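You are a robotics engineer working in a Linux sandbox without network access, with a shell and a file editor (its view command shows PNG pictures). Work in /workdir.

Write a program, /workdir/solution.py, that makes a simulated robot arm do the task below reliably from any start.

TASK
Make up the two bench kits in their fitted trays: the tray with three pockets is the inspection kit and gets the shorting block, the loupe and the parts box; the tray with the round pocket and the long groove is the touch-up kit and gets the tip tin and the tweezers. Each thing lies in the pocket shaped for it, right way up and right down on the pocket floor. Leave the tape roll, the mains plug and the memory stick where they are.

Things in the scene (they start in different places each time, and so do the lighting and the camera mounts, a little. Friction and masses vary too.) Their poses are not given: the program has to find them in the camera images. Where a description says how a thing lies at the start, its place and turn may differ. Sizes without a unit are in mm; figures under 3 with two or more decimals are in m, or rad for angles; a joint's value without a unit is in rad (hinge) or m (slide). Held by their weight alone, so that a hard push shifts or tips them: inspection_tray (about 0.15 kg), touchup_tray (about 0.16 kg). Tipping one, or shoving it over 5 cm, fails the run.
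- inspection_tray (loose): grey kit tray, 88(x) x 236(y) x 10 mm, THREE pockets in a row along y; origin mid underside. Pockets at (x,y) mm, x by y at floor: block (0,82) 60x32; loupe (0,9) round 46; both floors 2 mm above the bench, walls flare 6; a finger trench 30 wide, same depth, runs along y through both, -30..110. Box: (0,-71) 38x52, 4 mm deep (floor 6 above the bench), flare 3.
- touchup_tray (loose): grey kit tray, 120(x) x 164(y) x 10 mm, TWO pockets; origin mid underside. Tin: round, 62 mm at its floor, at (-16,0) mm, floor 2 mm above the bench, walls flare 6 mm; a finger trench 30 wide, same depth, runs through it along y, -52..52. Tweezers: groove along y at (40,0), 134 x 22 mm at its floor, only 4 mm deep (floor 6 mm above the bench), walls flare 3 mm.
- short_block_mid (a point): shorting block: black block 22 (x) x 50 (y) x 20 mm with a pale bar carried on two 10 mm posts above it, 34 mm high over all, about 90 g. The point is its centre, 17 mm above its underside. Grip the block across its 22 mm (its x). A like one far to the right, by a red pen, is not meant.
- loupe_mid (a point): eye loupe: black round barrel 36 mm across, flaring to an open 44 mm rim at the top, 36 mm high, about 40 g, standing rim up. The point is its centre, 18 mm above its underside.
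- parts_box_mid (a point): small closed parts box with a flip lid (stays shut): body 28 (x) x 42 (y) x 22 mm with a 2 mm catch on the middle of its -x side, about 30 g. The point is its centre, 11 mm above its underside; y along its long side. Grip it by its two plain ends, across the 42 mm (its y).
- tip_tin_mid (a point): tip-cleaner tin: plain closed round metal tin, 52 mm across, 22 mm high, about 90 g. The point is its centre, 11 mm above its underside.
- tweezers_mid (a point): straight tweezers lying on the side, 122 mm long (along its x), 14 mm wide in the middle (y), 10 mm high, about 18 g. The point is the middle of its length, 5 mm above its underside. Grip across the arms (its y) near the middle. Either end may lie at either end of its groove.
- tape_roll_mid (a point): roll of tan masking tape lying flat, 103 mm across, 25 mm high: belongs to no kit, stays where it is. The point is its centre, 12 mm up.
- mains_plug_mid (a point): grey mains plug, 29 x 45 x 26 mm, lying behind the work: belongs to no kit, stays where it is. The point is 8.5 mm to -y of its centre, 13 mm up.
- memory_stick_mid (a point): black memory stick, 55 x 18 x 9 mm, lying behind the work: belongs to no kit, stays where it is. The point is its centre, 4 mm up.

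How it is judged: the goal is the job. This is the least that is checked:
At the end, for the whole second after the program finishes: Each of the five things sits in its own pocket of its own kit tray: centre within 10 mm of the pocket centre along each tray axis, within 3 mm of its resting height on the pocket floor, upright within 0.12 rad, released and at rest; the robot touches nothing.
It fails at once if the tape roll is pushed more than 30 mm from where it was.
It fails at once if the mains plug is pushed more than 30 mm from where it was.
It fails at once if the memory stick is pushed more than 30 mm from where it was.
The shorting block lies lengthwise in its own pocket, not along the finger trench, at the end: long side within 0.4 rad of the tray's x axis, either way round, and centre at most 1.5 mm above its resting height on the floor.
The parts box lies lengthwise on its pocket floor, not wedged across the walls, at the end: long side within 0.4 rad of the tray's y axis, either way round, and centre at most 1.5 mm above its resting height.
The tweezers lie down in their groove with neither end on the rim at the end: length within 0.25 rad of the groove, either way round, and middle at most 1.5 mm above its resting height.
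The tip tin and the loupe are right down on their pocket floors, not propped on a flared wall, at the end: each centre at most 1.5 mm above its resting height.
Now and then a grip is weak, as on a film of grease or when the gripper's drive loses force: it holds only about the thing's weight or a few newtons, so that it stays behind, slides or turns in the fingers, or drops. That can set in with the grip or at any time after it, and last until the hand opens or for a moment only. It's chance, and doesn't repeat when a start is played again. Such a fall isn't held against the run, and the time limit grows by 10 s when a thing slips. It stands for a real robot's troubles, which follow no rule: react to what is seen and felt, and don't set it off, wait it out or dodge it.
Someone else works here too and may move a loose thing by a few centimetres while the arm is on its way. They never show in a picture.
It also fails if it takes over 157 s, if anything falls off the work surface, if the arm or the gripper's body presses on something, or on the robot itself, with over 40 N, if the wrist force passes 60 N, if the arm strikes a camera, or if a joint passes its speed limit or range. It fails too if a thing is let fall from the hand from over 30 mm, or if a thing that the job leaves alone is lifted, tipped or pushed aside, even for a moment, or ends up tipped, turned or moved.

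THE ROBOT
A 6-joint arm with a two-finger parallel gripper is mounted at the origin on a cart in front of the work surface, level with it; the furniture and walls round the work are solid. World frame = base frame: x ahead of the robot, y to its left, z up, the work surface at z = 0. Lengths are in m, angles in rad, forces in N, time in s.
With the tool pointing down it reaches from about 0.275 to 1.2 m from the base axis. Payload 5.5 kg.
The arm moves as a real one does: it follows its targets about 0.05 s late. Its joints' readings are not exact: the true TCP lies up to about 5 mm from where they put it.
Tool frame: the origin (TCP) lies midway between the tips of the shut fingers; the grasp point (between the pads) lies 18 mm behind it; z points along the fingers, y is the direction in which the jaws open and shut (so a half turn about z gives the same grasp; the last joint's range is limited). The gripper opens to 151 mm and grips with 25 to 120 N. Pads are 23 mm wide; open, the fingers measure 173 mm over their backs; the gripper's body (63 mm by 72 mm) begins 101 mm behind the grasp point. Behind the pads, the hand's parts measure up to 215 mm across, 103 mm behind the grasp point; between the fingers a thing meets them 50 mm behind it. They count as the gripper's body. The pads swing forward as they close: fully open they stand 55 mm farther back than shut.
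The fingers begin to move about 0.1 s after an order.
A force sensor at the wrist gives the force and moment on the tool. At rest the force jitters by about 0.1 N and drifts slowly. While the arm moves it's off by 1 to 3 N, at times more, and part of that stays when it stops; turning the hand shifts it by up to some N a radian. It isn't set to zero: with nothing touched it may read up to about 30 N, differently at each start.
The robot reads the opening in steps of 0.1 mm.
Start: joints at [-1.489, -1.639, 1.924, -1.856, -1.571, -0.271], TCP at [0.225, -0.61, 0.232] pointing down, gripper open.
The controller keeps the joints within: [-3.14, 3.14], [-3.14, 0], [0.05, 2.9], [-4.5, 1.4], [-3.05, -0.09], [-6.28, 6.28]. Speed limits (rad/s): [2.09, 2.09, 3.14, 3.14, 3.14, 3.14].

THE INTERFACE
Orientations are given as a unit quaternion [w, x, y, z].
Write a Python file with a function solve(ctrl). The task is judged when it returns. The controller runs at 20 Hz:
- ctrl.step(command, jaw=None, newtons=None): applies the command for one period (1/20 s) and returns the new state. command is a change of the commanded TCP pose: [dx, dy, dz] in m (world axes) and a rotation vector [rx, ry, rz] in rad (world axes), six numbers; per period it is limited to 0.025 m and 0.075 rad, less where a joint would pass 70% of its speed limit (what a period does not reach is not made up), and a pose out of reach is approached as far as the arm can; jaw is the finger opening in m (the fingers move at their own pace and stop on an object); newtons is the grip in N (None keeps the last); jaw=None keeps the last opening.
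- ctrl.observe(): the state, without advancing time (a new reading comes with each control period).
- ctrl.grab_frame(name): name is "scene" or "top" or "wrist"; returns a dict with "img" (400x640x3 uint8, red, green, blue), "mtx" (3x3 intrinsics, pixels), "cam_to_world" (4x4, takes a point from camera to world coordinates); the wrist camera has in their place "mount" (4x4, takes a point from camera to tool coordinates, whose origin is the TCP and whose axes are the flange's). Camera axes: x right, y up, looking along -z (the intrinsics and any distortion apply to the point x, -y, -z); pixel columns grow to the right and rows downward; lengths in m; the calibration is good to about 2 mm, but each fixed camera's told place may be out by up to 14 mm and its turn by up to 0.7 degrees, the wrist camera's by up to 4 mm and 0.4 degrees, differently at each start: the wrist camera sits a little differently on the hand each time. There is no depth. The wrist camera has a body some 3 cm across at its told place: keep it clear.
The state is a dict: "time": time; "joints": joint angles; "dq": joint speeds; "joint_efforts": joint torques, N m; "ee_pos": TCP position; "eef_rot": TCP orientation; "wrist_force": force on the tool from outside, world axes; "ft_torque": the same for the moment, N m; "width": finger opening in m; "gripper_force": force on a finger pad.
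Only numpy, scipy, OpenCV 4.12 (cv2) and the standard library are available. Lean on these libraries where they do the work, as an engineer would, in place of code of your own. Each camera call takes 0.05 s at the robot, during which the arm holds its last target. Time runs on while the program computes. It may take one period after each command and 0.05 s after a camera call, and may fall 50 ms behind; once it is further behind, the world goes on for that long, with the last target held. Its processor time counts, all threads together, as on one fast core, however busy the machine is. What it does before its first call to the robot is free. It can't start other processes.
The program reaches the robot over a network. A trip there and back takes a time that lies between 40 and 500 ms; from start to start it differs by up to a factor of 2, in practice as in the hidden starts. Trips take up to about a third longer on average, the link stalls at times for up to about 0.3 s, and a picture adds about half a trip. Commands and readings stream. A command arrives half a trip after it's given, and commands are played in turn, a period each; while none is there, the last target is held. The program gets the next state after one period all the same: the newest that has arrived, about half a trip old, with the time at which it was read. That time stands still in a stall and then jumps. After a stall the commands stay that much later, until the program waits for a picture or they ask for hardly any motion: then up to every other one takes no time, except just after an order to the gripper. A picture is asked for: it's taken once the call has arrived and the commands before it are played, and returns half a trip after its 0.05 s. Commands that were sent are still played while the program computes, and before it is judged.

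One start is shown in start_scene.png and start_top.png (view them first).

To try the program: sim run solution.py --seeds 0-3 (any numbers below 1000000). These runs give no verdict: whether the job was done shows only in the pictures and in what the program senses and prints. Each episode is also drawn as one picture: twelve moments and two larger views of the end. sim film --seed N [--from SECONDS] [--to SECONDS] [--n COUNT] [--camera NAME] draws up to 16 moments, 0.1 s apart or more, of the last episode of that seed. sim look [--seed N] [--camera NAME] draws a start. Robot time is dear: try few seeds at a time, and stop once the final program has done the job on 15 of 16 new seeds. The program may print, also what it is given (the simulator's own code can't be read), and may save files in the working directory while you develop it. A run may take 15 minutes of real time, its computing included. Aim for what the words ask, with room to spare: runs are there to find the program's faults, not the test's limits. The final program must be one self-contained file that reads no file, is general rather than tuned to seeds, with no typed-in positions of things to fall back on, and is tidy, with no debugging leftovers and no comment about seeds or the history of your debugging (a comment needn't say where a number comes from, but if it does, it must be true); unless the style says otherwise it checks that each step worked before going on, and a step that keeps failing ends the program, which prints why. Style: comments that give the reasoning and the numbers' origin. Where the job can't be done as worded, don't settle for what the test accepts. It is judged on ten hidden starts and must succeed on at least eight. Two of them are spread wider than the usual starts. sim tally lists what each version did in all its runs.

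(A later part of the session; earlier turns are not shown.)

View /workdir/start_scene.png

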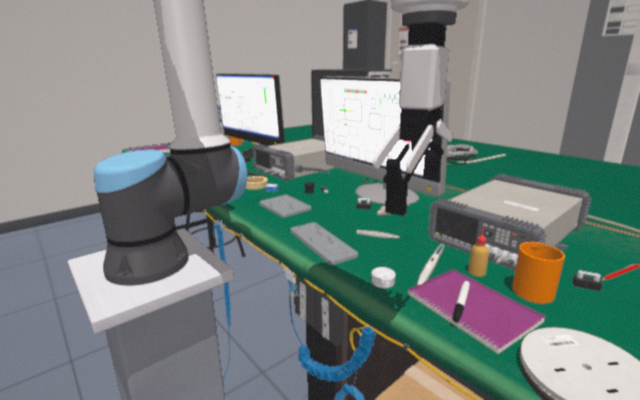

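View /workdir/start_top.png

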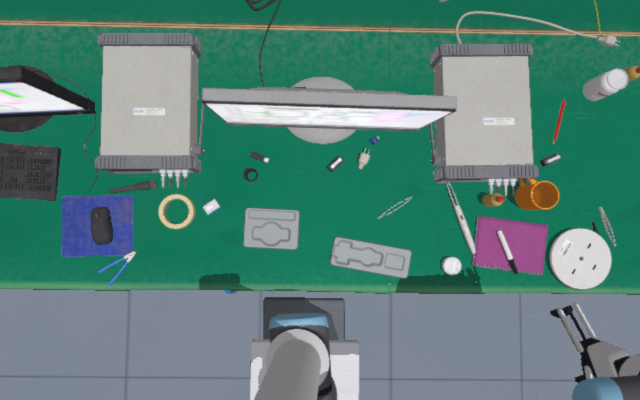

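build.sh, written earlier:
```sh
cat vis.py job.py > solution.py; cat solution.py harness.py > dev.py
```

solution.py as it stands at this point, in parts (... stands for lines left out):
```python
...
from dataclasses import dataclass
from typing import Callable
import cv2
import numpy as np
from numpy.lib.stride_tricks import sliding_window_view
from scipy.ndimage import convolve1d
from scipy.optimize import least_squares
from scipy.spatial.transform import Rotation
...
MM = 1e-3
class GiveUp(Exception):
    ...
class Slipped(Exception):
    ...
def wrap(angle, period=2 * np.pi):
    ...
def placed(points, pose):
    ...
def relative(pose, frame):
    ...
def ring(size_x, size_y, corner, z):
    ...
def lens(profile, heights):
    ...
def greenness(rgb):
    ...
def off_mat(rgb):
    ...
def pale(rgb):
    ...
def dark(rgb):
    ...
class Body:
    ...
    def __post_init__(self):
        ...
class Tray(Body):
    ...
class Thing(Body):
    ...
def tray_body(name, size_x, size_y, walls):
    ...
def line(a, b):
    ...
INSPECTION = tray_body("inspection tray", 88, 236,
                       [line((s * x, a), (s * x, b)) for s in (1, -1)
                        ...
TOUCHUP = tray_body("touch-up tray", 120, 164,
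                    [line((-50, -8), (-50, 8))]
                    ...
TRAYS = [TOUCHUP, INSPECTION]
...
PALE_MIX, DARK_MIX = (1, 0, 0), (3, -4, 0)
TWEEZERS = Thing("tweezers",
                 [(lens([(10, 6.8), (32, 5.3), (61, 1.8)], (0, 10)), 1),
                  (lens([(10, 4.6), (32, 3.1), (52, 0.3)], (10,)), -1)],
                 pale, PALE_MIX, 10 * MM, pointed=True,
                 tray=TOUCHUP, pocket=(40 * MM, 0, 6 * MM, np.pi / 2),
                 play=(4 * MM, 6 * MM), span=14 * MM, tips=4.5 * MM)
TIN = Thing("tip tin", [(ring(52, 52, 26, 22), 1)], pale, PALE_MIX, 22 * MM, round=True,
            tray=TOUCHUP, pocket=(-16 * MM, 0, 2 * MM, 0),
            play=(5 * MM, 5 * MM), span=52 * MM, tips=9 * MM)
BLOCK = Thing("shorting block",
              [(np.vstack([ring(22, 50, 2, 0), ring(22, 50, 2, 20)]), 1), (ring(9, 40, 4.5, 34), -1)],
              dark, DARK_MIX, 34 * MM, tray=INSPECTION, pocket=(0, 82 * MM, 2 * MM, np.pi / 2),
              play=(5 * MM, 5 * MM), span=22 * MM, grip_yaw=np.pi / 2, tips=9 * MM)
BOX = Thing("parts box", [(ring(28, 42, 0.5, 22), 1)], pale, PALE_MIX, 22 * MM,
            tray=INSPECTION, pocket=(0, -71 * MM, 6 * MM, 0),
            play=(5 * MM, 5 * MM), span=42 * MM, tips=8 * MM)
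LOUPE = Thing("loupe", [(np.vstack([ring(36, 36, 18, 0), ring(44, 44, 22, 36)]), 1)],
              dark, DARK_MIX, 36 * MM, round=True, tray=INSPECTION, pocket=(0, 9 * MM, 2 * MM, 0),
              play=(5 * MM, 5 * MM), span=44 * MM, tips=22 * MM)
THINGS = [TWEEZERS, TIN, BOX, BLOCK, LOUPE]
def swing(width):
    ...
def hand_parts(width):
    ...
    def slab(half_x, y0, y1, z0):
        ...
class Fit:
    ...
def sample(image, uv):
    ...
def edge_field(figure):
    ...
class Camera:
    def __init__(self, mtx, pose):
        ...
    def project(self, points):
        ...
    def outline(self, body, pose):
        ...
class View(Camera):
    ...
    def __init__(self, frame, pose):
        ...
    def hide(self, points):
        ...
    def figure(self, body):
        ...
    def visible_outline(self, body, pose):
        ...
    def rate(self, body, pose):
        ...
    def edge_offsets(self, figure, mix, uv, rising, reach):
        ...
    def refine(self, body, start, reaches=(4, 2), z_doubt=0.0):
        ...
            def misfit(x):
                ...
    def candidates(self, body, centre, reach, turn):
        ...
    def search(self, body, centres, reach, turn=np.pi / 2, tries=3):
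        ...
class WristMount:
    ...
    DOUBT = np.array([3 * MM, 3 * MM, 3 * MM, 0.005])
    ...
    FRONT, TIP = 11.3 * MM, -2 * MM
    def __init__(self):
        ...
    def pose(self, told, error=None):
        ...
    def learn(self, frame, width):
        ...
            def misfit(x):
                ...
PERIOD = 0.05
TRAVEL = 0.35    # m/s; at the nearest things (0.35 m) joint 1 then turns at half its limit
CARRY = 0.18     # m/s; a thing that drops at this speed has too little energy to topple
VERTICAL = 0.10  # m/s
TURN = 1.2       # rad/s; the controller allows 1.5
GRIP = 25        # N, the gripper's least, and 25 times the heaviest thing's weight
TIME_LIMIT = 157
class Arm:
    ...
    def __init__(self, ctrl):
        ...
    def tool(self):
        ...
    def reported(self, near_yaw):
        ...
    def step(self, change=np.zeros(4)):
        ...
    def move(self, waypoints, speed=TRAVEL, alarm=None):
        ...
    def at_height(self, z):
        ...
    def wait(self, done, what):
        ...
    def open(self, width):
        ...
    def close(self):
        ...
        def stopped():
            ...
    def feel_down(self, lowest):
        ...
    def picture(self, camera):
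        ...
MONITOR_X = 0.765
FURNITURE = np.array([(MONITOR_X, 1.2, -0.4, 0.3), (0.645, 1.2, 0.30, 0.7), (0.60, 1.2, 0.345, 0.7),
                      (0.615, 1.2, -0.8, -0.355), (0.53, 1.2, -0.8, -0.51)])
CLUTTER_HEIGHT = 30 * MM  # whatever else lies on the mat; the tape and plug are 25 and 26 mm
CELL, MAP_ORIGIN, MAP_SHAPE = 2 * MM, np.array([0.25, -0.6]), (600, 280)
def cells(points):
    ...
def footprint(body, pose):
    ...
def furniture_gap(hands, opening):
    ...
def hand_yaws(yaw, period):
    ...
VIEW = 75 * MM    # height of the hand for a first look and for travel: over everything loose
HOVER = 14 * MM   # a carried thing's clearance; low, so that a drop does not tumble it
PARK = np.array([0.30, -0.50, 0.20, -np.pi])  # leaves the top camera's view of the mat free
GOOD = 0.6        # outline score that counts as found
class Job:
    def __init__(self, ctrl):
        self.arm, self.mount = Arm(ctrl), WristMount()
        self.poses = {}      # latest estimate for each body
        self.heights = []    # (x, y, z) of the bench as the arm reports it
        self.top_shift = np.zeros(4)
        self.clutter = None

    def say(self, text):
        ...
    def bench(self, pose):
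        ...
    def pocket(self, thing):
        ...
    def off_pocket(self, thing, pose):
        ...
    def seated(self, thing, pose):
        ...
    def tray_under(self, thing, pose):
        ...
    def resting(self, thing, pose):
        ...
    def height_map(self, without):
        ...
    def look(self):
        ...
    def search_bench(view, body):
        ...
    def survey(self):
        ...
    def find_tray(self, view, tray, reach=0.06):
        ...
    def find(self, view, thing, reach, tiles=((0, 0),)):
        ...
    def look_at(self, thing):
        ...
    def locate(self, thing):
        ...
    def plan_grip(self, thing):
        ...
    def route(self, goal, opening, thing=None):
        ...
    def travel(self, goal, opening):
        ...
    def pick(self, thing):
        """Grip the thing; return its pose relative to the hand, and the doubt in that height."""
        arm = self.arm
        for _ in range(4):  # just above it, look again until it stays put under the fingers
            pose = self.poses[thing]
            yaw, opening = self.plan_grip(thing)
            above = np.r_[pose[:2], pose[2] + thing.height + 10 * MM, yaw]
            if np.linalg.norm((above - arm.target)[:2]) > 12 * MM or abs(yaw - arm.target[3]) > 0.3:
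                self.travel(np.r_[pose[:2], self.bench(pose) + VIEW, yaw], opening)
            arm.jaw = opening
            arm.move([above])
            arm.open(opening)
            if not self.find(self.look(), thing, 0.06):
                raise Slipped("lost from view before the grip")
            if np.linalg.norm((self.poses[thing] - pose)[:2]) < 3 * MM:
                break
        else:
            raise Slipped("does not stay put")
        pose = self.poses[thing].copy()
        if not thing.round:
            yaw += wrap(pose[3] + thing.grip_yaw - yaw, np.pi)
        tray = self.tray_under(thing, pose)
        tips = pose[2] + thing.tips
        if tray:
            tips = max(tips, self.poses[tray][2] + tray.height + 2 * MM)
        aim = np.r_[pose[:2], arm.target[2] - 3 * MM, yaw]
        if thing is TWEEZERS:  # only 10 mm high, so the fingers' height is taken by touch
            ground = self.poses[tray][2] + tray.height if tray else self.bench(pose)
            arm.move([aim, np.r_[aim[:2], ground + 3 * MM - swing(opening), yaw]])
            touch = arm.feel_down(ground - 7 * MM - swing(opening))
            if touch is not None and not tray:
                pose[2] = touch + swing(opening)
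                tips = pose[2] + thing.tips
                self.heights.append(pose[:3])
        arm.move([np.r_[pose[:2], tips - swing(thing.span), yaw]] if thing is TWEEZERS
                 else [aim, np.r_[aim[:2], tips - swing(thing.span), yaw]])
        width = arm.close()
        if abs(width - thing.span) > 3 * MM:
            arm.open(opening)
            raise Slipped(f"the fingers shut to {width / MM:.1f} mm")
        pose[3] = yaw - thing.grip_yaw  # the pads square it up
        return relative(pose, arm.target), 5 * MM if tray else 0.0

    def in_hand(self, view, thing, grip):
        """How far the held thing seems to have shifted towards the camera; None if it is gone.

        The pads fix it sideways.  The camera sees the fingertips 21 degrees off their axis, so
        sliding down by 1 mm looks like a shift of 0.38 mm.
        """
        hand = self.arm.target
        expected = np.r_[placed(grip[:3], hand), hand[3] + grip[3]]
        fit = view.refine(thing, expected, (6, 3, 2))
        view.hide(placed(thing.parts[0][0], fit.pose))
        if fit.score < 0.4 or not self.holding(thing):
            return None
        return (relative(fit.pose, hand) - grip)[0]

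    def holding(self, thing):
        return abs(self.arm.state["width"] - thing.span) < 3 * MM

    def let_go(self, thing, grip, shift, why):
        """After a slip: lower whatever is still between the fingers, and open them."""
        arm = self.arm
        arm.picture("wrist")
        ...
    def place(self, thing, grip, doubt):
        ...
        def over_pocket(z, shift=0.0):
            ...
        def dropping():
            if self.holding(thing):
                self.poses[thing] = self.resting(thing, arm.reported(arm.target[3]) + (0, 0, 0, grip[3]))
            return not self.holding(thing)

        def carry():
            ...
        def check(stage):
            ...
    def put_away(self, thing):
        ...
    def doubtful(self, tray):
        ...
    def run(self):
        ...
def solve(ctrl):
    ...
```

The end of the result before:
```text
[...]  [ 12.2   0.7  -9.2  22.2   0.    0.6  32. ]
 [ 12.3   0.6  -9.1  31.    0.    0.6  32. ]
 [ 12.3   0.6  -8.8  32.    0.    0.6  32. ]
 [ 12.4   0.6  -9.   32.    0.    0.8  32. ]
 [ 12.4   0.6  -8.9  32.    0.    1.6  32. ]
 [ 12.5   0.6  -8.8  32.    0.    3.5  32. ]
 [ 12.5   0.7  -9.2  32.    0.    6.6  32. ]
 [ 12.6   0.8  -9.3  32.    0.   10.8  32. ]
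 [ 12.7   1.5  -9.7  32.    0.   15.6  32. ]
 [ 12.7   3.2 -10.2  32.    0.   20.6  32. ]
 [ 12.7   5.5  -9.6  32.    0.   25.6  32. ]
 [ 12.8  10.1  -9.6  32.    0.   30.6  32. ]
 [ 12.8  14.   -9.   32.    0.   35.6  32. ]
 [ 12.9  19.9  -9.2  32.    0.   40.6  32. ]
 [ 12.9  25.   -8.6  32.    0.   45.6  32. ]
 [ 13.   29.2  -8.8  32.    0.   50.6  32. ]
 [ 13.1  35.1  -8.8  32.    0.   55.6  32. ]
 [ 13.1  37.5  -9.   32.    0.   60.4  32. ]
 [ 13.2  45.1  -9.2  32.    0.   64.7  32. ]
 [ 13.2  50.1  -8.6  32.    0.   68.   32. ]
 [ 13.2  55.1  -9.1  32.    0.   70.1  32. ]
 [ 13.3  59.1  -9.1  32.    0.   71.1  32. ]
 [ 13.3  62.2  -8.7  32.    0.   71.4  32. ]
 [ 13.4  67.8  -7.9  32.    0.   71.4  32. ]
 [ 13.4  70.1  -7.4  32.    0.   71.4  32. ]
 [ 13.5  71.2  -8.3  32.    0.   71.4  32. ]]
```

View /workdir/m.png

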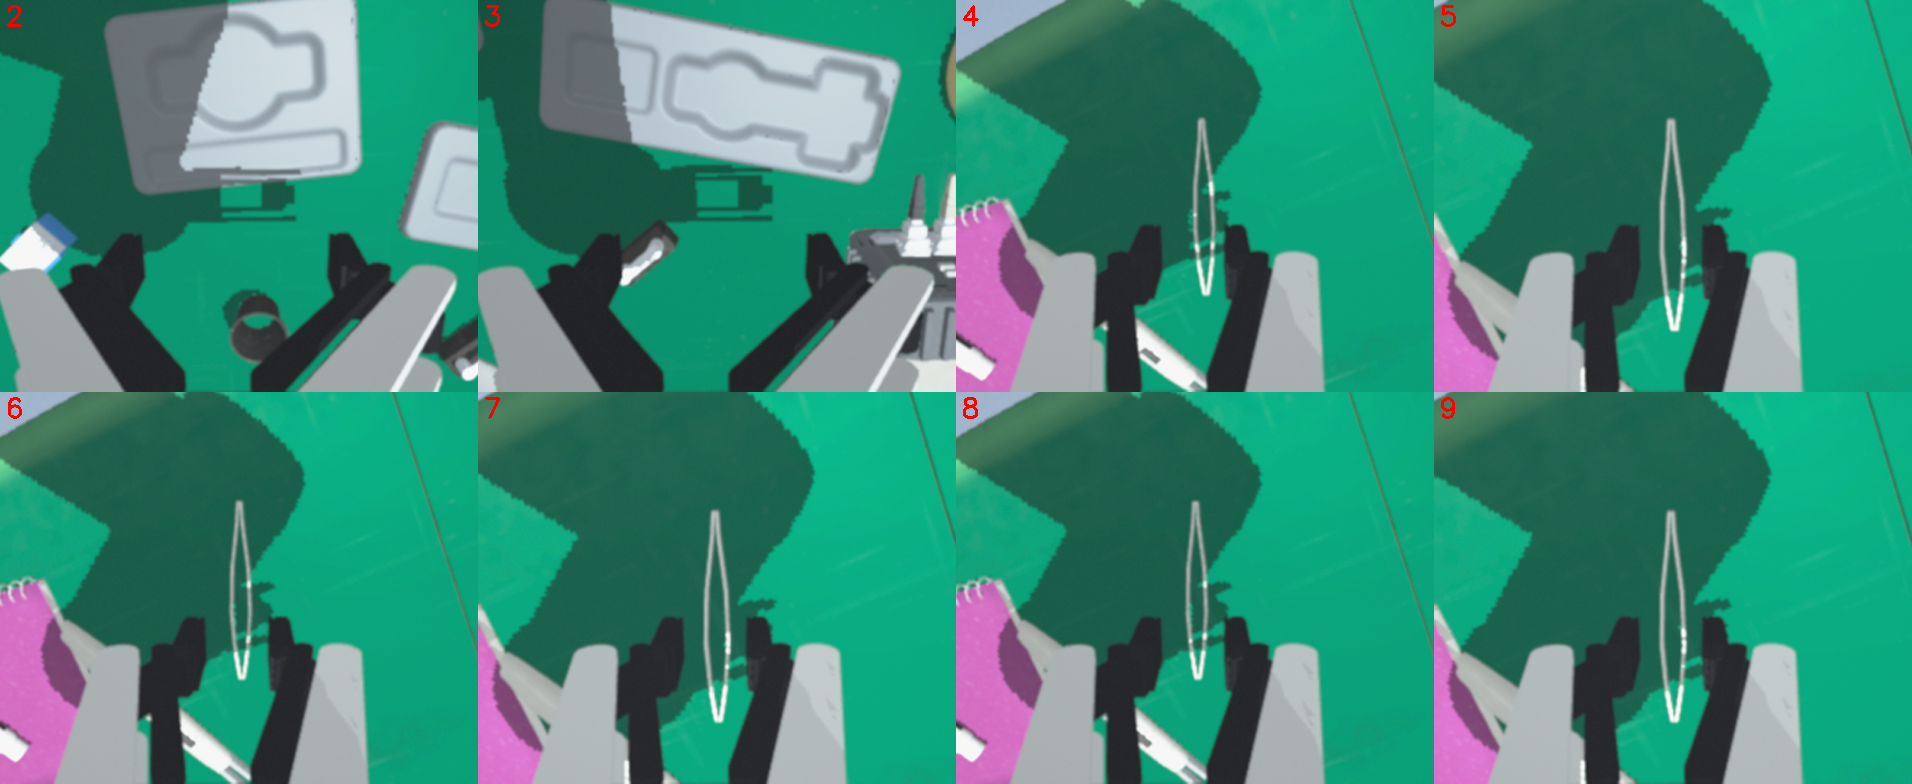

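```bash
cd /workdir; cat > ed.py <<'E'
class Ed:
    def __init__(s,f): s.f=f; s.t=open(f).read()
    def __call__(s,a,b):
        assert s.t.count(a)==1,(s.t.count(a),a)
        s.t=s.t.replace(a,b); open(s.f,'w').write(s.t)
    def between(s,a,b,new):
        i=s.t.index(a);j=s.t.index(b,i); s.t=s.t[:i]+new+s.t[j:]; open(s.f,'w').write(s.t)
E
python3 - <<'E'
from ed import Ed
r=Ed('job.py')
r("""        width = arm.close()
        if abs(width - thing.span) > 3 * MM:""","""        width = self.grip_width = arm.close()
        if not -6 * MM < width - thing.span < 3 * MM:  # under load it reads up to 3.5 mm less""")
r("""    def holding(self, thing):
        return abs(self.arm.state["width"] - thing.span) < 3 * MM""","""    def holding(self):
        return self.arm.state["width"] > self.grip_width - 3 * MM""")
r.t=r.t.replace("self.holding(thing)","self.holding()")
r("        self.clutter = None\n","        self.clutter = None\n        self.grip_width = 0.0\n")
E
sh build.sh; time sim run dev.py --seeds 0; grep -v '#1 ' $(ls -d rec/* | tail -1)/log.txt
```

```text
seed 0: ran (76.58 s, 1.56 s of it while the program computed)
  peaks (forces smoothed over 0.04 s; joint_speed as a share of its limit): {'wrist_N': 27.34, 'joint_speed': 0.56}
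  printed:
    /workdir/rec/1799226535_772b9ace
    heights [-4.1741 -4.3486] shift [-7.6102 -1.6292] mount [ 0.8007 -0.3431 -0.9415 -3.1877]
      17.3 s  tweezers: floor felt +1.4 mm from its expected height
      19.4 s  tweezers: in its pocket, -0.5, +0.8 mm and +0.00 rad off centre
      25.4 s  tip tin: slipped on lifting
      36.4 s  tip tin: floor felt +1.2 mm from its expected height
      38.5 s  tip tin: in its pocket, +0.4, -0.4 mm and +0.00 rad off centre
      49.2 s  parts box: floor felt -3.0 mm from its expected height
      51.5 s  parts box: in its pocket, +0.1, -0.1 mm and -0.01 rad off centre
      59.1 s  shorting block: floor felt +0.8 mm from its expected height
      61.2 s  shorting block: in its pocket, -0.0, -0.5 mm and +0.01 rad off centre
      70.7 s  loupe: floor felt +0.9 mm from its expected height
      72.6 s  loupe: in its pocket, +0.4, +0.1 mm and +0.00 rad off centre
      75.2 s  both kits are made up
seed 0 drawn, picture: /workdir/pics/film_5_0.png
1 run
   4.2 #2 pic [ 0.5356 -0.0107  0.1    -3.1416] w=89.9 gf=0.0
   4.2 #2 mount [ 0.8122 -0.346  -0.9648 -2.9154]
   4.2 #2    fit touch-up tray [ 0.4697 -0.0127 -0.      0.1011] sc 0.91 seen 1.00 moved [-5.9 -2.  -0.  17.9]
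   4.2 #2    fit touch-up tray [ 0.4696 -0.0127 -0.0042  0.1016] sc 0.99 seen 1.00 moved [-0.1 -0.  -4.2  0.5]
   5.6 #3 pic [ 0.6185  0.2284  0.1    -3.1416] w=89.9 gf=0.0
   5.6 #3 mount [ 0.8007 -0.3431 -0.9415 -3.1877]
   5.6 #3    fit inspection tray [ 0.5588  0.2262 -0.     -0.1236] sc 0.15 seen 1.00 moved [ 0.3 -2.2 -0.  79.9]
   5.6 #3    fit inspection tray [ 0.5494  0.2283 -0.     -0.1846] sc 0.85 seen 1.00 moved [ 0.6 -0.1 -0.  19. ]
   5.6 #3    fit inspection tray [ 0.5606  0.2885 -0.     -0.1852] sc 0.51 seen 1.00 moved [ 2.1 -3.6 -0.  18.4]
   5.6 #3    fit inspection tray [ 0.4995  0.2955 -0.     -0.2357] sc 0.04 seen 0.76 moved [ -0.2  -1.4  -0.  -32.2]
   5.6 #3    fit inspection tray [ 0.5493  0.2272 -0.0043 -0.184 ] sc 0.98 seen 1.00 moved [-0.1 -1.1 -4.3  0.5]
   8.2 #4 pic [ 0.4405 -0.3841  0.0708 -3.5686] w=32.0 gf=0.0
   8.2 #4 mount [ 0.8356 -0.3275 -0.9681 -3.1047]
   8.2 #4    fit tweezers [ 0.4496 -0.3841 -0.0042 -0.4153] sc 0.81 seen 1.00 moved [ 9.   0.1 -0.  11.7]
   8.2 #4    fit tweezers [ 0.4474 -0.3828 -0.0042 -0.4121] sc 0.92 seen 1.00 moved [-2.2  1.3 -0.   3.1]
   9.6 #5 pic [ 0.4474 -0.3828  0.0158 -3.5537] w=32.0 gf=0.0
   9.6 #5 mount [ 0.8693 -0.3191 -1.0063 -2.9378]
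   9.6 #5    fit tweezers [ 0.4477 -0.3825 -0.0042 -0.4121] sc 0.93 seen 1.00 moved [ 0.3  0.3 -0.   0.1]
   9.6 #5    fit tweezers [ 0.4477 -0.3825 -0.0042 -0.412 ] sc 0.93 seen 1.00 moved [ 0. -0. -0.  0.]
  11.3 #5 feel -0.005246472468326675 lowest (np.float64(-0.012940672618081975),)
  12.4 #5 closed 10.5
  13.3 #6 pic [ 0.4477 -0.3825  0.0242 -3.5536] w=10.5 gf=26.0
  13.3 #6    fit tweezers [ 0.4473 -0.3823  0.0201 -3.561 ] sc 0.89 seen 0.60 moved [-0.4  0.2 -0.  -7.3]
  13.3 #6 in_hand 0.0004233623300292565
  16.2 #7 pic [ 0.5094 -0.0087  0.024  -4.6108] w=10.5 gf=26.0
  16.2 #7    fit tweezers [ 0.5095 -0.0103  0.0198 -4.6117] sc 0.79 seen 0.55 moved [ 0.1 -1.6  0.  -0.9]
  16.2 #7 in_hand -0.001638605653404431
  16.2 #7    fit touch-up tray [ 0.4683 -0.0117 -0.0042  0.0973] sc 0.96 seen 0.64 moved [-1.3  1.1  0.  -4.2]
  17.3 #7 feel 0.0073569808952127225 lowest (np.float64(0.0019735270321351835),)
  17.3 #7 SAY tweezers: floor felt +1.4 mm from its expected height
  19.4 #8 pic [ 0.508  -0.007   0.0708 -4.6151] w=32.0 gf=0.0
  19.4 #8    fit touch-up tray [ 0.4687 -0.0119 -0.0042  0.0991] sc 0.98 seen 0.65 moved [ 0.4 -0.2  0.   1.8]
  19.4 #8    fit tweezers [ 0.5079 -0.0072  0.0018  1.6734] sc 0.82 seen 1.00 moved [-0.6  0.7 -0.   3.5]
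  19.4 #8    fit tweezers [ 0.5079 -0.0071  0.0018  1.6732] sc 0.82 seen 1.00 moved [-0.   0.  -0.  -0.1]
  19.4 #8 SAY tweezers: in its pocket, -0.5, +0.8 mm and +0.00 rad off centre
  21.5 #9 pic [ 0.4279  0.3985  0.0707 -3.0425] w=69.9 gf=0.0
  21.5 #9    fit tip tin [ 0.4244  0.3971 -0.0043 -0.    ] sc 0.75 seen 1.00 moved [-3.6 -1.4  0.  -0. ]
  21.5 #9    fit tip tin [ 0.4243  0.3971 -0.0043  0.    ] sc 0.75 seen 1.00 moved [-1.  -0.1  0.   0. ]
  21.5 #9    fit tip tin [ 0.4335  0.4073 -0.0043 -0.    ] sc 0.23 seen 1.00 moved [ 0.3 -0.4 -0.  -0. ]
  21.5 #9    fit tip tin [ 0.4204  0.4116 -0.0043 -0.    ] sc 0.19 seen 1.00 moved [-1.   1.2 -0.  -0. ]
  21.5 #9    fit tip tin [ 0.4242  0.3971 -0.0043 -0.    ] sc 0.74 seen 1.00 moved [-0.1  0.   0.  -0. ]
  22.7 #10 pic [ 0.4242  0.3971  0.0277 -3.0425] w=69.9 gf=0.0
  22.7 #10    fit tip tin [ 0.4247  0.3971 -0.0043 -0.    ] sc 0.76 seen 1.00 moved [ 0.4  0.   0.  -0. ]
  22.7 #10    fit tip tin [ 0.4247  0.3971 -0.0043 -0.    ] sc 0.76 seen 1.00 moved [ 0.4  0.   0.  -0. ]
  22.7 #10    fit tip tin [ 0.4208  0.397  -0.0043  0.    ] sc 0.59 seen 1.00 moved [ 3.2 -0.1  0.   0. ]
  22.7 #10    fit tip tin [ 0.4158  0.4101 -0.0043 -0.    ] sc 0.27 seen 0.90 moved [ 0.4 -0.3 -0.  -0. ]
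  22.7 #10    fit tip tin [ 0.4247  0.3971 -0.0043 -0.    ] sc 0.76 seen 1.00 moved [ 0. -0.  0. -0.]
  23.9 #10 closed 51.0
  25.0 #11 pic [ 0.4247  0.3971  0.0302 -3.0425] w=0.0 gf=0.0
  25.0 #11    fit tip tin [ 0.4218  0.398   0.0257 -3.0425] sc 0.32 seen 0.40 moved [-2.9  0.9  0.  -0. ]
  25.0 #11 in_hand None
  25.4 #12 pic [ 0.4247  0.3971  0.0302 -3.0425] w=0.0 gf=0.0
  25.4 #12 SAY tip tin: slipped on lifting
  27.5 #13 pic [ 0.4247  0.3971  0.0707 -3.0425] w=69.9 gf=0.0
  27.5 #13    fit tip tin [ 0.4244  0.3967 -0.0043 -0.    ] sc 0.74 seen 1.00 moved [-0.3 -0.4  0.  -0. ]
  27.5 #13    fit tip tin [ 0.4244  0.3967 -0.0043 -0.    ] sc 0.75 seen 1.00 moved [-0.3  0.9  0.   0. ]
  27.5 #13    fit tip tin [ 0.4158  0.4112 -0.0043 -0.    ] sc 0.25 seen 1.00 moved [ 0.3  1.  -0.  -0. ]
  27.5 #13    fit tip tin [ 0.4101  0.3962 -0.0043 -0.    ] sc 0.19 seen 1.00 moved [-0.2  0.3 -0.   0. ]
  27.5 #13    fit tip tin [ 0.4244  0.3967 -0.0043 -0.    ] sc 0.73 seen 1.00 moved [-0. -0.  0.  0.]
  28.9 #14 pic [ 0.4244  0.3967  0.0277 -3.0425] w=69.9 gf=0.0
  28.9 #14    fit tip tin [ 0.4245  0.3966 -0.0043 -0.    ] sc 0.76 seen 1.00 moved [ 0.1 -0.1  0.   0. ]
  28.9 #14    fit tip tin [ 0.4245  0.3966 -0.0043 -0.    ] sc 0.76 seen 1.00 moved [ 0.1 -0.1  0.   0. ]
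  28.9 #14    fit tip tin [ 0.4207  0.3966 -0.0043 -0.    ] sc 0.59 seen 1.00 moved [ 3.  -0.2  0.  -0. ]
  28.9 #14    fit tip tin [ 0.4158  0.4069 -0.0043 -0.    ] sc 0.28 seen 0.94 moved [ 0.2 -0.9 -0.  -0. ]
  28.9 #14    fit tip tin [ 0.4246  0.3966 -0.0043 -0.    ] sc 0.76 seen 1.00 moved [ 0.1 -0.   0.  -0. ]
  30.1 #14 closed 51.0
  31.2 #15 pic [ 0.4246  0.3966  0.0302 -3.0425] w=51.0 gf=26.1
  31.2 #15    fit tip tin [ 0.4244  0.3962  0.0257 -3.0425] sc 0.65 seen 0.67 moved [-0.2 -0.4  0.  -0. ]
  31.2 #15 in_hand 0.00025844569802723123
  34.4 #16 pic [ 0.4527 -0.0134  0.0303 -3.0425] w=51.0 gf=26.1
  34.4 #16    fit tip tin [ 0.4525 -0.0143  0.0258 -3.0425] sc 0.47 seen 0.68 moved [-0.3 -0.8  0.   0. ]
  34.4 #16 in_hand 0.0003625522163153658
  34.4 #16    fit touch-up tray [ 0.4694 -0.0112 -0.0042  0.1037] sc 0.99 seen 0.55 moved [0.7 0.6 0.  4.6]
  35.2 #17 pic [ 0.4535 -0.0129  0.0163 -3.0379] w=51.0 gf=26.1
  35.2 #17    fit tip tin [ 0.4532 -0.0137  0.0118 -3.0379] sc 0.44 seen 0.68 moved [-0.3 -0.8  0.  -0. ]
  35.2 #17 in_hand 0.0003934142701196319
  35.2 #17    fit touch-up tray [ 0.4696 -0.0112 -0.0042  0.1033] sc 0.99 seen 0.51 moved [ 0.2 -0.   0.  -0.4]
  36.4 #17 feel 0.00350152516940205 lowest (np.float64(-0.0016906745152066973),)
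  36.4 #17 SAY tip tin: floor felt +1.2 mm from its expected height
  38.5 #18 pic [ 0.4538 -0.0129  0.0708 -3.0383] w=69.9 gf=0.0
  38.5 #18    fit touch-up tray [ 0.4697 -0.0116 -0.0042  0.1032] sc 0.99 seen 0.69 moved [ 0.1 -0.4  0.  -0.1]
  38.5 #18    fit tip tin [ 0.4542 -0.0136 -0.0022  0.1032] sc 0.65 seen 1.00 moved [ 0.5 -0.3  0.  -0. ]
  38.5 #18    fit tip tin [ 0.4542 -0.0136 -0.0022  0.1032] sc 0.65 seen 1.00 moved [-0.8  1.   0.  -0. ]
  38.5 #18    fit tip tin [ 0.4259  0.0371 -0.0022  0.1032] sc 0.42 seen 1.00 moved [ 0.7 -0.3 -0.   0. ]
  38.5 #18    fit tip tin [ 0.4453 -0.0144 -0.0022  0.1032] sc 0.41 seen 1.00 moved [ 0.6  0.1 -0.  -0. ]
  38.5 #18    fit tip tin [ 0.4542 -0.0136 -0.0022  0.1032] sc 0.65 seen 1.00 moved [-0. -0.  0. -0.]
  38.5 #18 SAY tip tin: in its pocket, +0.4, -0.4 mm and +0.00 rad off centre
  39.8 #19 pic [ 0.5706 -0.1628  0.071  -2.389 ] w=60.0 gf=0.0
  39.8 #19    fit parts box [ 0.5708 -0.1634 -0.0042  0.752 ] sc 0.65 seen 1.00 moved [ 0.2 -0.6  0.  -0.6]
  39.8 #19    fit parts box [ 0.5746 -0.1598 -0.0042  0.7651] sc 0.98 seen 1.00 moved [ 0.1  0.4  0.  12.5]
  39.8 #19    fit parts box [ 0.5846 -0.1823 -0.0042  0.0531] sc 0.23 seen 1.00 moved [-0.5  0.2 -0.  85.9]
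  39.8 #19    fit parts box [ 0.5511 -0.1601 -0.0042  1.9062] sc 0.20 seen 1.00 moved [  0.1   0.1  -0.  -24.6]
  39.8 #19    fit parts box [ 0.5746 -0.1598 -0.004   0.7653] sc 0.98 seen 1.00 moved [-0.1 -0.   0.   0.1]
  40.9 #20 pic [ 0.5746 -0.1598  0.028  -2.3763] w=60.0 gf=0.0
  40.9 #20    fit parts box [ 0.5743 -0.1596 -0.004   0.7516] sc 0.98 seen 1.00 moved [ -0.3   0.2   0.  -13.6]
  40.9 #20    fit parts box [ 0.5743 -0.1596 -0.004   0.7517] sc 0.98 seen 1.00 moved [0. 0. 0. 0.]
  42.1 #20 closed 41.3
  43.0 #21 pic [ 0.5743 -0.1596  0.0309 -2.3899] w=42.2 gf=7.7
  43.0 #21    fit parts box [ 0.5741 -0.1597  0.0258 -2.3887] sc 0.99 seen 0.54 moved [-0.1 -0.1  0.   1.2]
  43.0 #21 in_hand 0.0001729590851314474
  45.5 #22 pic [ 0.5363  0.1574  0.0307 -3.3256] w=42.2 gf=7.7
  45.5 #22    fit parts box [ 0.5357  0.1575  0.0257 -3.3329] sc 0.97 seen 0.54 moved [-0.6  0.1 -0.  -7.3]
  45.5 #22 in_hand 0.0005631162915630789
  45.5 #22    fit inspection tray [ 0.5486  0.228  -0.0043 -0.1825] sc 0.99 seen 0.82 moved [-0.7  0.9 -0.   1.5]
  46.4 #23 pic [ 0.5357  0.1582  0.0167 -3.3241] w=42.2 gf=7.7
  46.4 #23    fit parts box [ 0.5352  0.1583  0.0117 -3.3271] sc 0.97 seen 0.54 moved [-0.6  0.1 -0.  -3. ]
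  46.4 #23 in_hand 0.0005917079775855902
  46.4 #23    fit inspection tray [ 0.5487  0.2284 -0.0043 -0.1821] sc 0.99 seen 0.81 moved [ 0.1  0.3 -0.   0.4]
  49.2 #23 feel 0.003709515699367512 lowest (np.float64(0.002708240132325461),)
  49.2 #23 SAY parts box: floor felt -3.0 mm from its expected height
  51.5 #24 pic [ 0.5361  0.1585  0.0707 -3.3237] w=60.0 gf=0.0
  51.5 #24    fit inspection tray [ 0.5488  0.228  -0.0043 -0.1821] sc 0.99 seen 0.83 moved [ 0.  -0.4 -0.   0. ]
  51.5 #24    fit parts box [ 0.536   0.158   0.0017 -0.19  ] sc 0.92 seen 1.00 moved [ 0.1 -0.1 -0.  -7.9]
  51.5 #24    fit parts box [ 0.536   0.158   0.0017 -0.1899] sc 0.92 seen 1.00 moved [ 0.   0.  -0.   0.1]
  51.5 #24 SAY parts box: in its pocket, +0.1, -0.1 mm and -0.01 rad off centre
  52.8 #25 pic [ 0.663   0.168   0.0707 -4.0165] w=40.0 gf=0.0
  52.8 #25    fit shorting block [ 0.6618  0.1702 -0.0043  0.7183] sc 0.92 seen 1.00 moved [-1.2  2.2  0.  22.4]
  52.8 #25    fit shorting block [ 0.6618  0.1702 -0.0043  0.7184] sc 0.92 seen 1.00 moved [-0.   0.   0.   0.1]
  53.8 #26 pic [ 0.6618  0.1702  0.0397 -3.994 ] w=40.0 gf=0.0
  53.8 #26    fit shorting block [ 0.662   0.1704 -0.0043  0.7219] sc 0.89 seen 1.00 moved [0.2 0.2 0.  3.5]
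  53.8 #26    fit shorting block [ 0.662   0.1704 -0.0043  0.7221] sc 0.89 seen 1.00 moved [0.  0.  0.  0.2]
  55.2 #26 closed 20.3
  56.1 #27 pic [ 0.662   0.1704  0.0278 -3.9903] w=20.3 gf=26.0
  56.1 #27    fit shorting block [ 0.6613  0.1712  0.0197 -5.5458] sc 0.84 seen 0.65 moved [-0.7  0.8  0.  15.3]
  56.1 #27 in_hand 0.0010443933603248906
  57.9 #28 pic [ 0.5636  0.3086  0.0278 -3.3237] w=20.3 gf=26.0
  57.9 #28    fit shorting block [ 0.5635  0.3087  0.0197 -4.8827] sc 0.75 seen 0.63 moved [-0.1  0.1  0.  11.8]
  57.9 #28 in_hand 0.00010106005517212281
  57.9 #28    fit inspection tray [ 0.5498  0.227  -0.0043 -0.1811] sc 0.94 seen 0.74 moved [ 1. -1.  0.  1.]
  59.1 #28 feel 0.006629987802211256 lowest (np.float64(0.0018205795831610343),)
  59.1 #28 SAY shorting block: floor felt +0.8 mm from its expected height
  61.2 #29 pic [ 0.5646  0.3076  0.0707 -3.3227] w=40.0 gf=0.0
  61.2 #29    fit inspection tray [ 0.55    0.2272 -0.0043 -0.1816] sc 0.97 seen 0.80 moved [ 0.2  0.2  0.  -0.4]
  61.2 #29    fit shorting block [ 0.5646  0.3074 -0.0023  1.3998] sc 0.84 seen 1.00 moved [-0.1 -0.4  0.  10.6]
  61.2 #29    fit shorting block [ 0.5647  0.3074 -0.0023  1.3997] sc 0.84 seen 1.00 moved [ 0.   0.   0.  -0.1]
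  61.2 #29 SAY shorting block: in its pocket, -0.0, -0.5 mm and +0.01 rad off centre
  62.9 #30 pic [ 0.6339 -0.0042  0.0708 -3.3232] w=62.1 gf=0.0
  62.9 #30    fit loupe [ 0.6367  0.0005 -0.0042 -0.    ] sc 0.92 seen 1.00 moved [ 2.8  4.7 -0.  -0. ]
  62.9 #30    fit loupe [ 0.6368  0.0006 -0.0042 -0.    ] sc 0.93 seen 1.00 moved [ 0.2  0.1 -0.   0. ]
  63.9 #31 pic [ 0.6368  0.0006  0.0418 -3.3232] w=62.1 gf=0.0
  63.9 #31    fit loupe [ 0.6372  0.0003 -0.0042  0.    ] sc 0.93 seen 1.00 moved [ 0.4 -0.3 -0.   0. ]
  63.9 #31    fit loupe [ 0.6372  0.0003 -0.0042  0.    ] sc 0.93 seen 1.00 moved [-0.  0. -0.  0.]
  65.1 #31 closed 40.6
  66.3 #32 pic [ 0.6372  0.0003  0.0565 -3.3232] w=40.6 gf=25.5
  66.3 #32    fit loupe [ 0.6371 -0.      0.0377 -3.3232] sc 0.92 seen 0.61 moved [-0.1 -0.3 -0.  -0. ]
  66.3 #32 in_hand 7.940842358584194e-05
  68.5 #33 pic [ 0.5516  0.2361  0.0564 -3.3232] w=40.6 gf=25.5
  68.5 #33    fit loupe [ 0.5513  0.2359  0.0376 -3.3232] sc 0.87 seen 0.61 moved [-0.3 -0.2 -0.  -0. ]
  68.5 #33 in_hand 0.00030720800091961454
  68.5 #33    fit inspection tray [ 0.5493  0.2277 -0.0043 -0.1825] sc 0.99 seen 0.69 moved [-0.7  0.5  0.  -0.9]
  69.5 #34 pic [ 0.5509  0.2365  0.0304 -3.324 ] w=40.6 gf=25.5
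  69.5 #34    fit loupe [ 0.5507  0.2363  0.0117 -3.324 ] sc 0.89 seen 0.61 moved [-0.2 -0.2 -0.   0. ]
  69.5 #34 in_hand 0.00012907587925451558
  69.5 #34    fit inspection tray [ 0.5492  0.2278 -0.0043 -0.182 ] sc 0.99 seen 0.73 moved [-0.1  0.1  0.   0.4]
  70.7 #34 feel 0.017325734732272734 lowest (np.float64(0.012422239674215834),)
  70.7 #34 SAY loupe: floor felt +0.9 mm from its expected height
  72.6 #35 pic [ 0.5509  0.2367  0.0707 -3.3236] w=62.1 gf=0.0
  72.6 #35    fit inspection tray [ 0.5494  0.2277 -0.0043 -0.1818] sc 0.99 seen 0.71 moved [ 0.2 -0.1  0.   0.2]
  72.6 #35    fit loupe [ 0.5514  0.2365 -0.0023 -0.1818] sc 0.92 seen 1.00 moved [ 0.4 -0.  -0.   0. ]
  72.6 #35    fit loupe [ 0.5514  0.2365 -0.0023 -0.1818] sc 0.92 seen 1.00 moved [ 0.  0. -0. -0.]
  72.6 #35 SAY loupe: in its pocket, +0.4, +0.1 mm and +0.00 rad off centre
  73.6 #36 pic [ 0.5994  0.2277  0.1    -3.1416] w=60.0 gf=0.0
  73.6 #36    fit inspection tray [ 0.5491  0.2274 -0.0043 -0.183 ] sc 0.99 seen 1.00 moved [-0.3 -0.2  0.  -1.1]
  73.6 #36    fit parts box [ 0.5363  0.1572  0.0017 -0.1809] sc 0.95 seen 1.00 moved [ 0.1 -0.3 -0.   9.8]
  73.6 #36    fit parts box [ 0.5363  0.1572  0.0017 -0.181 ] sc 0.95 seen 1.00 moved [-0.  0. -0. -0.]
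  73.6 #36    fit shorting block [ 0.5638  0.3074 -0.0023  1.3796] sc 0.89 seen 1.00 moved [ -0.1  -0.2   0.  -18.8]
  73.6 #36    fit shorting block [ 0.5638  0.3074 -0.0023  1.3776] sc 0.89 seen 1.00 moved [ 0. -0.  0. -2.]
  73.6 #36    fit loupe [ 0.5507  0.2358 -0.0023 -0.183 ] sc 0.85 seen 1.00 moved [-0.4 -0.4 -0.  -0. ]
  73.6 #36    fit loupe [ 0.5507  0.2358 -0.0023 -0.183 ] sc 0.85 seen 1.00 moved [-0. -0. -0.  0.]
  75.2 #37 pic [ 0.5197 -0.0116  0.1    -3.1416] w=60.0 gf=0.0
  75.2 #37    fit touch-up tray [ 0.4694 -0.0123 -0.0042  0.1023] sc 0.97 seen 1.00 moved [-0.3 -0.7  0.  -0.9]
  75.2 #37    fit tweezers [ 0.5098 -0.0058  0.0018  1.6591] sc 0.61 seen 1.00 moved [  1.2   1.7   0.  -17.4]
  75.2 #37    fit tweezers [ 0.5098 -0.0057  0.0018  1.6582] sc 0.61 seen 1.00 moved [ -0.3   1.7   0.  -18.2]
  75.2 #37    fit tweezers [ 0.5115 -0.0258  0.0018  1.6309] sc 0.46 seen 1.00 moved [-0.1 -0.6 -0.  17.3]
  75.2 #37    fit tweezers [0.5188 0.0097 0.0018 1.6721] sc 0.39 seen 1.00 moved [-0.2  0.9 -0.  -4.4]
  75.2 #37    fit tweezers [ 0.5098 -0.0057  0.0018  1.6589] sc 0.61 seen 1.00 moved [-0.   0.   0.  -0.2]
  75.2 #37    fit tip tin [ 0.4545 -0.0135 -0.0022  0.1023] sc 0.79 seen 1.00 moved [ 0.5  0.7  0.  -0. ]
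  75.2 #37    fit tip tin [ 0.4545 -0.0135 -0.0022  0.1023] sc 0.79 seen 1.00 moved [ 0.5  0.7  0.  -0. ]
  75.2 #37    fit tip tin [ 0.4723 -0.0187 -0.0022  0.1023] sc 0.26 seen 1.00 moved [ 1.1  1.3 -0.   0. ]
  75.2 #37    fit tip tin [ 0.436  -0.0034 -0.0022  0.1023] sc 0.29 seen 1.00 moved [0.8 2.2 0.  0. ]
  75.2 #37    fit tip tin [ 0.4545 -0.0135 -0.0022  0.1023] sc 0.79 seen 1.00 moved [ 0.  0.  0. -0.]
  75.2 #37 SAY both kits are made up

real	4m59.472s
user	0m0.039s
sys	0m0.012s
```

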